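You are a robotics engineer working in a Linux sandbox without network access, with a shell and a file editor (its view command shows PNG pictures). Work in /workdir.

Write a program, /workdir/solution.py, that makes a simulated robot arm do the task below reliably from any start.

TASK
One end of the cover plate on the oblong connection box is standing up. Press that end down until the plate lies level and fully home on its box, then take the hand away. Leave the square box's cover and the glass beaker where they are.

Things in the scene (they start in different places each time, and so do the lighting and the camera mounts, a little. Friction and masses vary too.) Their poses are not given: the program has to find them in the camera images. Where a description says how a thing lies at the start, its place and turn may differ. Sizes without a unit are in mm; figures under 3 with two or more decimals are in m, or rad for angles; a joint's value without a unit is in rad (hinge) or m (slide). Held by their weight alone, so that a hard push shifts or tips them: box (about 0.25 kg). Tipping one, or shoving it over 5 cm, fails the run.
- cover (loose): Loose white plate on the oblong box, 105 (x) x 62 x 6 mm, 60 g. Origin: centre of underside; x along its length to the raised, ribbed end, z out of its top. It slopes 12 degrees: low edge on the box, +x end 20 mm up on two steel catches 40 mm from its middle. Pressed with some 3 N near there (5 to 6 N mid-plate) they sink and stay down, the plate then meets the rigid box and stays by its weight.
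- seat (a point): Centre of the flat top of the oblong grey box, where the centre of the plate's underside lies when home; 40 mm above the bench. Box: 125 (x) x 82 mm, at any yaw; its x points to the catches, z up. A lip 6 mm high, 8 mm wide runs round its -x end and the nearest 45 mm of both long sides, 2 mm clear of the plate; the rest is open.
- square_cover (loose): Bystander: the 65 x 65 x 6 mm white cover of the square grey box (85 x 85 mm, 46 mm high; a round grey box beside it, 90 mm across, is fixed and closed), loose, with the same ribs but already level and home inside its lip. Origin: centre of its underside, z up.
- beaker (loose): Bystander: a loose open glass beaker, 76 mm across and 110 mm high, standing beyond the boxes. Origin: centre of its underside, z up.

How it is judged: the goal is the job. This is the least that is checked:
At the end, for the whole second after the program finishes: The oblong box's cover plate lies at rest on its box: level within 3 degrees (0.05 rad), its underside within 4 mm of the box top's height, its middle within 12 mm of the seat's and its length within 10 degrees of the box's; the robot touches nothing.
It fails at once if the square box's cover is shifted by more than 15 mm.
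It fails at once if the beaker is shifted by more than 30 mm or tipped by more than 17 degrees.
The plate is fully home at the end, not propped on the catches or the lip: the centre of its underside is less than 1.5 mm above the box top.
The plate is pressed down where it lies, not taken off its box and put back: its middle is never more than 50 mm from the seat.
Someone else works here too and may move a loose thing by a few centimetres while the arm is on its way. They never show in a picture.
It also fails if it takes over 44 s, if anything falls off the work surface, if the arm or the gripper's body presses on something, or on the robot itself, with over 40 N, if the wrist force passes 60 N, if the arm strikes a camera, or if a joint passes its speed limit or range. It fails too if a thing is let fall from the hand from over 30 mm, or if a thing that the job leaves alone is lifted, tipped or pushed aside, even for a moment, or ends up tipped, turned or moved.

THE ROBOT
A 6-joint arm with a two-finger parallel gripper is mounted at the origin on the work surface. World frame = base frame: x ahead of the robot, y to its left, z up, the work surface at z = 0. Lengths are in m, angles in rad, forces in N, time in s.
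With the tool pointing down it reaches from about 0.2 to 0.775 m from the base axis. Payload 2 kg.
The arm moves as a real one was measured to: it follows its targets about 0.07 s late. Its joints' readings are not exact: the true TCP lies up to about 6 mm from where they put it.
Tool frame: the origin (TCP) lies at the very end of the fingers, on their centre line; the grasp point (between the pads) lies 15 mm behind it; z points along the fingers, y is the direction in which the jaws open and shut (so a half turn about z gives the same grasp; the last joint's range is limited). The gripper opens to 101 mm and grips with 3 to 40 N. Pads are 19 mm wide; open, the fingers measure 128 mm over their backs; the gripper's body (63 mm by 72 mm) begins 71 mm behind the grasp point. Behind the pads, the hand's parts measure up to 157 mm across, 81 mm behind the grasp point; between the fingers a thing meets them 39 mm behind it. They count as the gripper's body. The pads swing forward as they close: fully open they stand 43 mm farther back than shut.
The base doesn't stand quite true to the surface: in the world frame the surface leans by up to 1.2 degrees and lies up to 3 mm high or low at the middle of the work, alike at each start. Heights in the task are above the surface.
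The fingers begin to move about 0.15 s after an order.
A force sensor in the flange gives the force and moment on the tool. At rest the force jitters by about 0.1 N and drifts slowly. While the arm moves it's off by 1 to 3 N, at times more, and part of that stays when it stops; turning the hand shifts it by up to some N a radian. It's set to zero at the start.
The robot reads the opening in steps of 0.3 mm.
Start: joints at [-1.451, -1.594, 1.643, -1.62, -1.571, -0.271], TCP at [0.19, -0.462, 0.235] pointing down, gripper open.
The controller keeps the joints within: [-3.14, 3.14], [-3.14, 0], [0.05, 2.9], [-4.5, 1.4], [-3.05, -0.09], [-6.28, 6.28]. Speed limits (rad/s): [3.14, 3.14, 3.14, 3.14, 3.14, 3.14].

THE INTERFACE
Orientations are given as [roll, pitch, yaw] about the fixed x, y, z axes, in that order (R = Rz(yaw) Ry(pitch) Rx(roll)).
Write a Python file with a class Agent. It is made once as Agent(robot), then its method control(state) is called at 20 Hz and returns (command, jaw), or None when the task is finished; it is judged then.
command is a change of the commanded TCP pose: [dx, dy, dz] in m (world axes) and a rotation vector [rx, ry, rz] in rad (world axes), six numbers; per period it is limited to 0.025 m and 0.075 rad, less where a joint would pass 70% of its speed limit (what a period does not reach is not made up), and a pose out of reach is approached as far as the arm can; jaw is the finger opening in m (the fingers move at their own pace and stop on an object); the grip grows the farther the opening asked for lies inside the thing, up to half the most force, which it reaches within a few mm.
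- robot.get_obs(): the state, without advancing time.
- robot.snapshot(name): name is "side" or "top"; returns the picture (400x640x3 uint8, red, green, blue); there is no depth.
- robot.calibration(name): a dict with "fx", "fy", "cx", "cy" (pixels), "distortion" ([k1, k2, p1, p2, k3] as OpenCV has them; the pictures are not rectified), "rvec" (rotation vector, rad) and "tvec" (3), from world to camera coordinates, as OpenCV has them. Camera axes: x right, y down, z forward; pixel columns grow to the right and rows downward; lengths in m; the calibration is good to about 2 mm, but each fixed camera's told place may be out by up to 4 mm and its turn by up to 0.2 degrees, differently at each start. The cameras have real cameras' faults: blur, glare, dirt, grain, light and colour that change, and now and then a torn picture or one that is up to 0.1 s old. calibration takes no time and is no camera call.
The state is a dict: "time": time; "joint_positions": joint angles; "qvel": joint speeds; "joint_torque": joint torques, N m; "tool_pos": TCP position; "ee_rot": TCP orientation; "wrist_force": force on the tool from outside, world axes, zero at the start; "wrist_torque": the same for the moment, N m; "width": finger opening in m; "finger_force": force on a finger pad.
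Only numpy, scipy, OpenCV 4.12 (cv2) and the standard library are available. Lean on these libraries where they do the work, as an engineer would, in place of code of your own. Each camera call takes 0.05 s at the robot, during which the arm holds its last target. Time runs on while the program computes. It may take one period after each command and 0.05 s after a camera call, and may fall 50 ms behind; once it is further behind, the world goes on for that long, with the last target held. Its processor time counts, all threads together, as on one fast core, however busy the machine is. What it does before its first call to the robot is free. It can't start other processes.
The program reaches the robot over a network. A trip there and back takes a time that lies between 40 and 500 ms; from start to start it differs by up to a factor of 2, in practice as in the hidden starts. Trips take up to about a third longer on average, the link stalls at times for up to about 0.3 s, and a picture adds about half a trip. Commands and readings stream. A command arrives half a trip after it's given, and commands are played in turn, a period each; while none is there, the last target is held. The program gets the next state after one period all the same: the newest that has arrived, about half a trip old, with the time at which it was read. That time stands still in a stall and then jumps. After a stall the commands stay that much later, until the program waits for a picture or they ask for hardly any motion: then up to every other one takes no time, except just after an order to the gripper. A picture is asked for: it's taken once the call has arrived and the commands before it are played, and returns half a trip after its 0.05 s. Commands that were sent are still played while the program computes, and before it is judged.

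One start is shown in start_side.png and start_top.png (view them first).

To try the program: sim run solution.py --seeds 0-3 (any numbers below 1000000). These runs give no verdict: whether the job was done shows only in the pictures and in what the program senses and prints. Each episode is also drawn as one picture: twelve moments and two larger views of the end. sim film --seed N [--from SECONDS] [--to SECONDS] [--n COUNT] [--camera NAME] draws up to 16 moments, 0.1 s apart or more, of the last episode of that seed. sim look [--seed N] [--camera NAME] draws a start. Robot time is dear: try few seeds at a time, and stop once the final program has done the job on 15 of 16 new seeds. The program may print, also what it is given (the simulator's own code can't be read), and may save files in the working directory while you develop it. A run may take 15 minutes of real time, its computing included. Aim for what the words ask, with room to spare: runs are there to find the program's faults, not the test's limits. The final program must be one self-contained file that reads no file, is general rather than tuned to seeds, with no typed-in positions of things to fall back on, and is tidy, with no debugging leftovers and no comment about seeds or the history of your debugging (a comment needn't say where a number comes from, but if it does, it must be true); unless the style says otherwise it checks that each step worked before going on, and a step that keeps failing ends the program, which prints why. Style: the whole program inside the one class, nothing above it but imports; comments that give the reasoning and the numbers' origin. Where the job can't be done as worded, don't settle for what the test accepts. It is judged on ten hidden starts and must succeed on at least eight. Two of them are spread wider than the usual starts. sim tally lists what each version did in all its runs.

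View /workdir/start_side.png

View /workdir/start_top.png

```bash
cd /workdir; ls -la; sim --help; sim run --help; sim look --help; sim film --help; nproc; python3 -V
```

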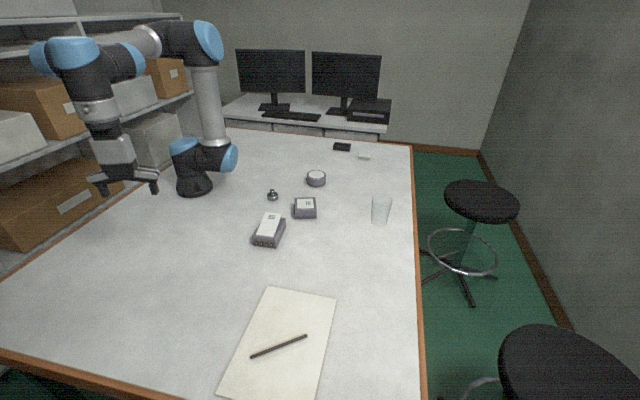

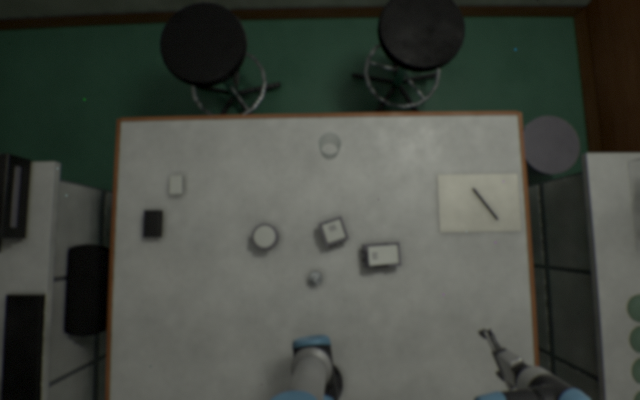

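```text
total 692
drwxr-xr-x  3 agent agent   4096 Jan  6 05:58 .
drwxr-xr-x 23 root  root    4096 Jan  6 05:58 ..
drwxr-xr-x  2 agent agent   4096 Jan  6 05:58 pics
-rw-r--r--  1 agent agent 437328 Jan  1  1970 start_side.png
-rw-r--r--  1 agent agent 255293 Jan  1  1970 start_top.png
usage: sim [-h] {run,look,film,tally} ...

positional arguments:
  {run,look,film,tally}

options:
  -h, --help            show this help message and exit
usage: sim run [-h] [--seeds SEEDS] [--film] program

positional arguments:
  program

options:
  -h, --help     show this help message and exit
  --seeds SEEDS
  --film
usage: sim look [-h] [--seed SEED] [--camera CAMERA]

options:
  -h, --help       show this help message and exit
  --seed SEED
  --camera CAMERA
usage: sim film [-h] [--seed SEED] [--from START] [--to STOP] [--n N]
                [--camera CAMERA]

options:
  -h, --help       show this help message and exit
  --seed SEED
  --from START
  --to STOP
  --n N
  --camera CAMERA
4
Python 3.13.15
```

```bash
cd /workdir; for s in 0 1; do sim look --seed $s; done; sim look --seed 1 --camera top; ls -la pics; sim tally; python3 -c "import matplotlib" ; pip list 2>/dev/null
```

```bash
cd /workdir; mkdir -p data; cat > grab.py <<'E'
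import numpy as np, pickle, time, os
class Agent:
    def __init__(s, robot):
        s.r=robot
    def control(s, st):
        d={'st':st,'cal':{n:s.r.calibration(n) for n in('side','top')},'img':{'side':[],'top':[]}}
        for i in range(3):
            for n in('side','top'):
                d['img'][n].append(s.r.snapshot(n)); print(n,s.r.get_obs()['time'])
        k=len(os.listdir('data'))
        pickle.dump(d,open(f'data/g{k:02d}.pkl','wb'))
        print(k,st,d['cal'])
        return None
E
sim run grab.py --seeds 0-1; ls data pics
```

```text
picture: /workdir/pics/look_1.png
picture: /workdir/pics/look_2.png
picture: /workdir/pics/look_3.png
total 800
drwxr-xr-x 2 agent agent   4096 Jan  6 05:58 .
drwxr-xr-x 3 agent agent   4096 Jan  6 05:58 ..
-rw-r--r-- 1 agent agent 284193 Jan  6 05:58 look_1.png
-rw-r--r-- 1 agent agent 273327 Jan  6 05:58 look_2.png
-rw-r--r-- 1 agent agent 246962 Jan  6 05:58 look_3.png
no runs yet
Traceback (most recent call last):
  File "<string>", line 1, in <module>
    import matplotlib
ModuleNotFoundError: No module named 'matplotlib'
```

```text
seed 0: ran (3.21 s)
  peaks (forces smoothed over 0.04 s; joint_speed as a share of its limit): {'wrist_N': 0.03, 'joint_speed': 0.0}
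  printed:
    side 0.2167
    top 0.5583
    side 0.8583
    top 1.1833
    side 1.4667
    top 1.825
    0 {'time': 0.0, 'joint_positions': array([-1.451304, -1.5939  ,  1.643424, -1.6203  , -1.5708  , -0.27132 ]), 'qvel': array([ 0.00100433, -0.00061016, -0.00192252, -0.00067331, -0.00152566,
           -0.0001282 ]), 'joint_torque': array([ 3.45962037e-02, -2.17348681e+01, -2.25099960e+01, -2.39960182e+00,
           -9.89008405e-03,  1.77374761e-03]), 'tool_pos': array([ 0.19046518, -0.46228584,  0.23498207]), 'ee_rot': array([-3.14159074e+00,  2.05676309e-05, -1.17998400e+00]), 'wrist_force': array([0., 0., 0.]), 'wrist_torque': array([-6.89360063e-05, -9.69951632e-04,  5.86733829e-04]), 'finger_force': 0.0, 'width': 0.100804} {'side': {'fx': 290.24444444444447, 'fy': 290.24444444444447, 'cx': 327.53333333333336, 'cy': 199.10555555555555, 'distortion': array([0., 0., 0., 0., 0.]), 'rvec': array([ 2.15400094,  0.20430167, -0.08812824]), 'tvec': array([-0.6116199 , -0.04214808,  1.29926352])}, 'top': {'fx': 333.7142857142857, 'fy': 333.7142857142857, 'cx': 323.5, 'cy': 205.7857142857143, 'distortion': array([-0.0309,  0.    ,  0.    ,  0.    ,  0.    ]), 'rvec': array([ 2.15443306, -2.16576038,  0.15176765]), 'tvec': array([-0.04418191,  0.62937209,  1.12258855])}}
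seed 1: ran (3.6 s)
  peaks (forces smoothed over 0.04 s; joint_speed as a share of its limit): {'wrist_N': 0.03, 'joint_speed': 0.0}
  printed:
    side 0.2583
    top 0.6417
    side 1.0083
    top 1.3833
    side 1.8333
    top 2.1917
    1 {'time': 0.0, 'joint_positions': array([-1.451304, -1.5939  ,  1.6434  , -1.620312, -1.5708  , -0.271296]), 'qvel': array([-4.14011551e-04,  3.89667723e-04, -1.62001090e-03,  9.49487528e-05,
            2.42112945e-03,  1.66141638e-03]), 'joint_torque': array([ 3.55310303e-02, -2.17405210e+01, -2.25078624e+01, -2.39896163e+00,
           -5.12641594e-03,  4.06381702e-03]), 'tool_pos': array([ 0.19046666, -0.46229822,  0.23499507]), 'ee_rot': array([ 3.14158491e+00, -1.41156018e-05, -1.18000800e+00]), 'wrist_force': array([0., 0., 0.]), 'wrist_torque': array([0.01124229, 0.00749443, 0.00423622]), 'finger_force': 0.0, 'width': 0.100804} {'side': {'fx': 290.24444444444447, 'fy': 290.24444444444447, 'cx': 327.53333333333336, 'cy': 199.10555555555555, 'distortion': array([0., 0., 0., 0., 0.]), 'rvec': array([ 2.17061483,  0.1660726 , -0.11092731]), 'tvec': array([-0.61193425, -0.01560239,  1.29604245])}, 'top': {'fx': 333.7142857142857, 'fy': 333.7142857142857, 'cx': 323.5, 'cy': 205.7857142857143, 'distortion': array([-0.0309,  0.    ,  0.    ,  0.    ,  0.    ]), 'rvec': array([ 2.13245896, -2.17477007,  0.15764736]), 'tvec': array([-0.02273698,  0.62786869,  1.14138196])}}
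2 run
data:
g00.pkl
g01.pkl

pics:
look_1.png
look_2.png
look_3.png
```

```bash
cd /workdir; sed -i 's/range(3)/range(2)/; /print(k,st/d; s/; print(n,s.r.get_obs()\[.time.\])//' grab.py; sim run grab.py --seeds 2-11 | grep seed
cat > view.py <<'E'
import numpy as np,cv2,pickle,glob,sys
def ortho(img,c,x0,x1,y0,y1,z,res):
    xs=np.arange(x1,x0,-res);ys=np.arange(y1,y0,-res)
    X,Y=np.meshgrid(xs,ys,indexing='ij')
    P=np.stack([X,Y,np.full_like(X,z)],-1).reshape(-1,3)
    K=np.array([[c['fx'],0,c['cx']],[0,c['fy'],c['cy']],[0,0,1]])
    uv=cv2.projectPoints(P,c['rvec'],c['tvec'],K,c['distortion'])[0].reshape(*X.shape,2).astype('f4')
    return cv2.remap(img,uv[...,0],uv[...,1],cv2.INTER_CUBIC)
if __name__=='__main__':
    T=[];S=[]
    for f in sorted(glob.glob('data/g*.pkl')):
        d=pickle.load(open(f,'rb'))
        T.append(cv2.resize(d['img']['top'][0][110:330,200:460],None,fx=2,fy=2,interpolation=cv2.INTER_CUBIC))
        S.append(cv2.resize(d['img']['side'][0][140:290,200:430],None,fx=2.3,fy=2.3,interpolation=cv2.INTER_CUBIC))
        for n,c in d['cal'].items():
            R=cv2.Rodrigues(c['rvec'])[0];print(n,(-R.T@c['tvec']).round(3),end='')
        print()
    for n,A in(('t',T),('s',S)):
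        cv2.imwrite(f'{n}.png',np.vstack([np.hstack(A[i:i+3]) for i in range(0,12,3)])[...,::-1])
E
python3 view.py
```

View /workdir/t.png

View /workdir/s.png

```text
seed 2: ran (2.18 s)
seed 3: ran (2.18 s)
seed 4: ran (2.75 s)
seed 5: ran (2.23 s)
seed 6: ran (2.25 s)
seed 7: ran (2.26 s)
seed 8: ran (2.51 s)
seed 9: ran (2.42 s)
seed 10: ran (2.24 s)
seed 11: ran (2.69 s)
side [ 0.79  -0.976  0.699]top [ 0.48  -0.034  1.195]
side [ 0.789 -0.961  0.713]top [ 0.464 -0.024  1.217]
side [ 0.785 -0.958  0.734]top [ 0.474 -0.006  1.22 ]
side [ 0.769 -0.954  0.698]top [ 0.487 -0.023  1.222]
side [ 0.805 -0.987  0.728]top [ 0.465 -0.037  1.221]
side [ 0.773 -0.964  0.717]top [ 0.473 -0.011  1.208]
side [ 0.791 -0.977  0.71 ]top [ 0.501 -0.038  1.21 ]
side [ 0.772 -0.981  0.718]top [ 0.462 -0.032  1.201]
side [ 0.805 -0.973  0.736]top [ 0.495 -0.014  1.211]
side [ 0.803 -0.96   0.722]top [ 0.473 -0.025  1.221]
side [ 0.807 -0.958  0.736]top [ 0.5   -0.032  1.227]
side [ 0.796 -0.977  0.739]top [ 0.471 -0.031  1.227]
```

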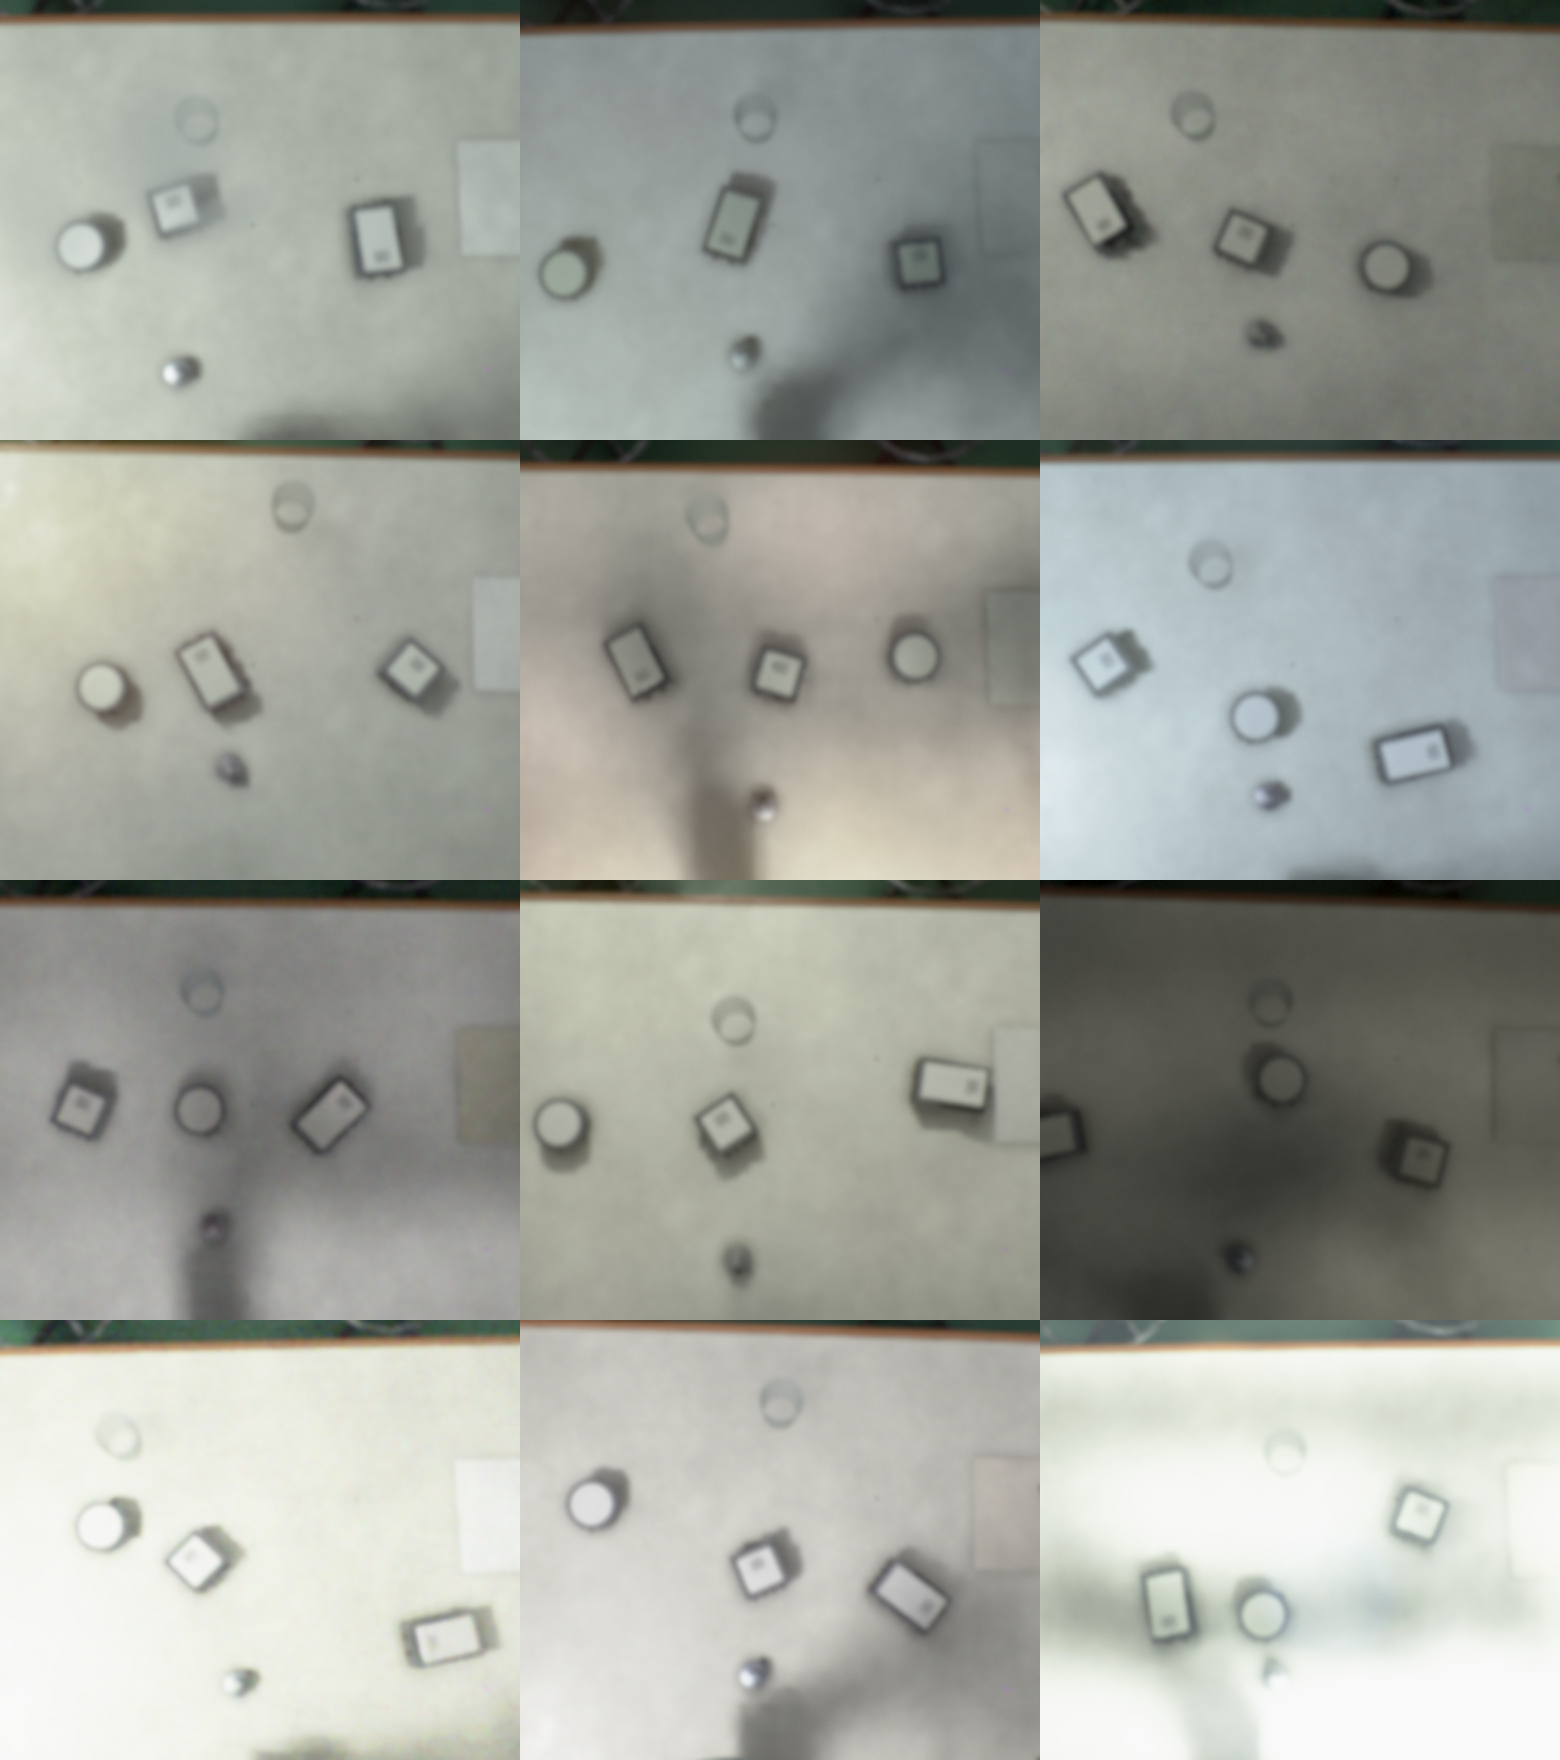

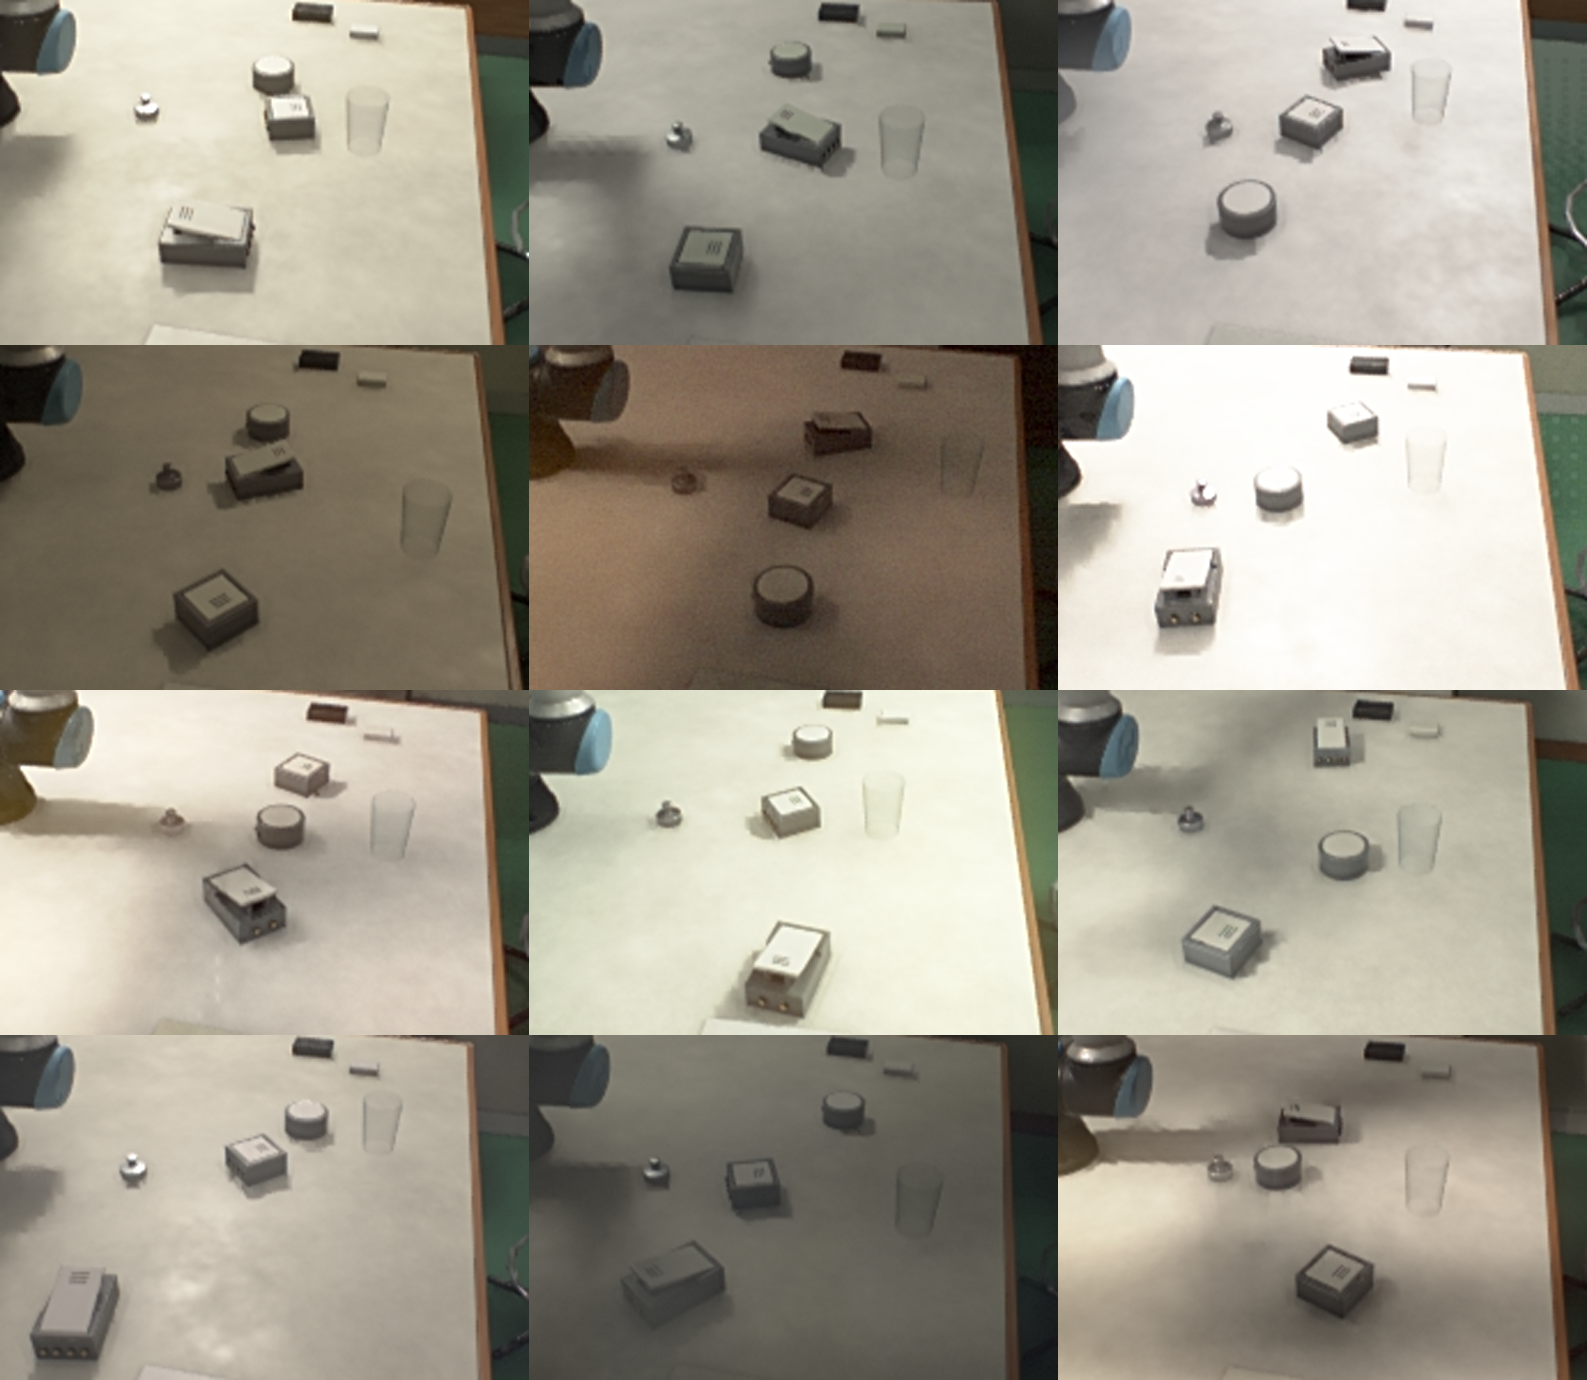

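```bash
cd /workdir; cat > coarse.py <<'E'
import numpy as np,cv2,pickle,glob,time
from view import ortho
def proj(P,c):
    K=np.array([[c['fx'],0,c['cx']],[0,c['fy'],c['cy']],[0,0,1]])
    return cv2.projectPoints(np.asarray(P,float).reshape(-1,3),c['rvec'],c['tvec'],K,c['distortion'])[0].reshape(-1,2)
def coarse(img,c):
    res=.003
    xs=np.arange(.1,.85,res);ys=np.arange(-.7,.7,res)
    X,Y=np.meshgrid(xs,ys,indexing='ij')
    uv=proj(np.stack([X,Y,X*0+.052],-1),c).reshape(*X.shape,2).astype('f4')
    g=cv2.remap(np.log(img.mean(2).astype('f4')+8),uv[...,0],uv[...,1],cv2.INTER_LINEAR,borderMode=cv2.BORDER_REPLICATE)
    k=np.arange(-28,29)*res;U,V=np.meshgrid(k,k,indexing='ij')
    best=np.full(g.shape,-1.);ang=np.zeros(g.shape)
    for a in np.arange(0,np.pi,np.pi/24):
        u=abs(U*np.cos(a)+V*np.sin(a));v=abs(-U*np.sin(a)+V*np.cos(a))
        d=np.maximum(u-.052,v-.031)
        t=cv2.GaussianBlur(1-((d>0)&(d<.011)).astype('f4'),(0,0),1.3)
        m=(d<.016).astype('f4');m/=m.sum()
        t=(t-(t*m).sum());t/=np.sqrt((t*t*m).sum())
        mu=cv2.filter2D(g,-1,m);var=cv2.filter2D(g*g,-1,m)-mu*mu
        s=cv2.filter2D(g,-1,t*m)/np.sqrt(np.maximum(var,0)+.02**2)
        ang[s>best]=a;best=np.maximum(best,s)
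    out=[]
    for _ in range(3):
        i,j=np.unravel_index(best.argmax(),best.shape);out.append((xs[i],ys[j],ang[i,j],best[i,j]))
        best[np.hypot(X-xs[i],Y-ys[j])<.06]=-1
    return np.array(out)
if __name__=='__main__':
    T=[]
    for f in sorted(glob.glob('data/g*.pkl')):
        d=pickle.load(open(f,'rb'));t=time.process_time()
        o=coarse(d['img']['top'][0],d['cal']['top']);print(o.round(3).tolist(),time.process_time()-t)
        r=[]
        for n in('top','side'):
            u,v=proj([o[0,0],o[0,1],.035],d['cal'][n])[0].astype(int)
            im=np.mean(d['img'][n],0)[v-32:v+32,u-32:u+32]
            im=(im-im.min())/(im.max()-im.min())*255
            r.append(cv2.resize(im.astype('u1'),None,fx=5,fy=5,interpolation=cv2.INTER_CUBIC))
        T.append(np.hstack(r))
    cv2.imwrite('t.png',np.vstack([np.hstack(T[i:i+3]) for i in range(0,12,3)])[...,::-1])
E
python3 coarse.py
```

View /workdir/t.png

```text
[[0.547, -0.271, 0.131, 0.776], [0.616, 0.083, 0.262, 0.541], [0.103, -0.301, 1.44, 0.486]] 0.7282568169999999
[[0.571, 0.026, 2.749, 0.756], [0.478, -0.643, 1.702, 0.471], [0.499, -0.313, 1.702, 0.425]] 0.6828693670000001
[[0.592, 0.284, 0.524, 0.606], [0.553, 0.044, 1.178, 0.421], [0.634, -0.613, 0.654, 0.42]] 0.5632303019999998
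[[0.541, 0.044, 0.524, 0.693], [0.559, -0.319, 2.487, 0.482], [0.103, 0.026, 1.702, 0.444]] 0.5540156239999998
[[0.577, 0.203, 0.524, 0.747], [0.595, -0.304, 1.833, 0.475], [0.571, -0.052, 2.88, 0.464]] 0.561962249
[[0.403, -0.259, 1.833, 0.78], [0.1, -0.286, 1.44, 0.45], [0.628, -0.61, 0.654, 0.409]] 0.5700688850000004
[[0.559, -0.193, 2.356, 0.74], [0.1, 0.02, 1.571, 0.499], [0.115, -0.547, 0.131, 0.39]] 0.5878486590000005
[[0.61, -0.343, 1.44, 0.646], [0.541, 0.053, 0.524, 0.444], [0.106, 0.023, 1.702, 0.434]] 0.5802965760000003
[[0.502, 0.365, 1.833, 0.731], [0.1, -0.454, 0.131, 0.51], [0.751, -0.601, 1.571, 0.454]] 0.6634427019999993
[[0.406, -0.382, 1.702, 0.802], [0.1, -0.256, 1.44, 0.45], [0.541, 0.059, 2.225, 0.429]] 0.6495591110000003
[[0.466, -0.304, 0.916, 0.748], [0.661, -0.451, 0.0, 0.474], [0.499, -0.028, 2.094, 0.45]] 0.6855325990000001
[[0.466, 0.185, 0.131, 0.742], [0.613, -0.274, 1.309, 0.438], [0.631, -0.61, 0.654, 0.407]] 0.6909276149999997
```

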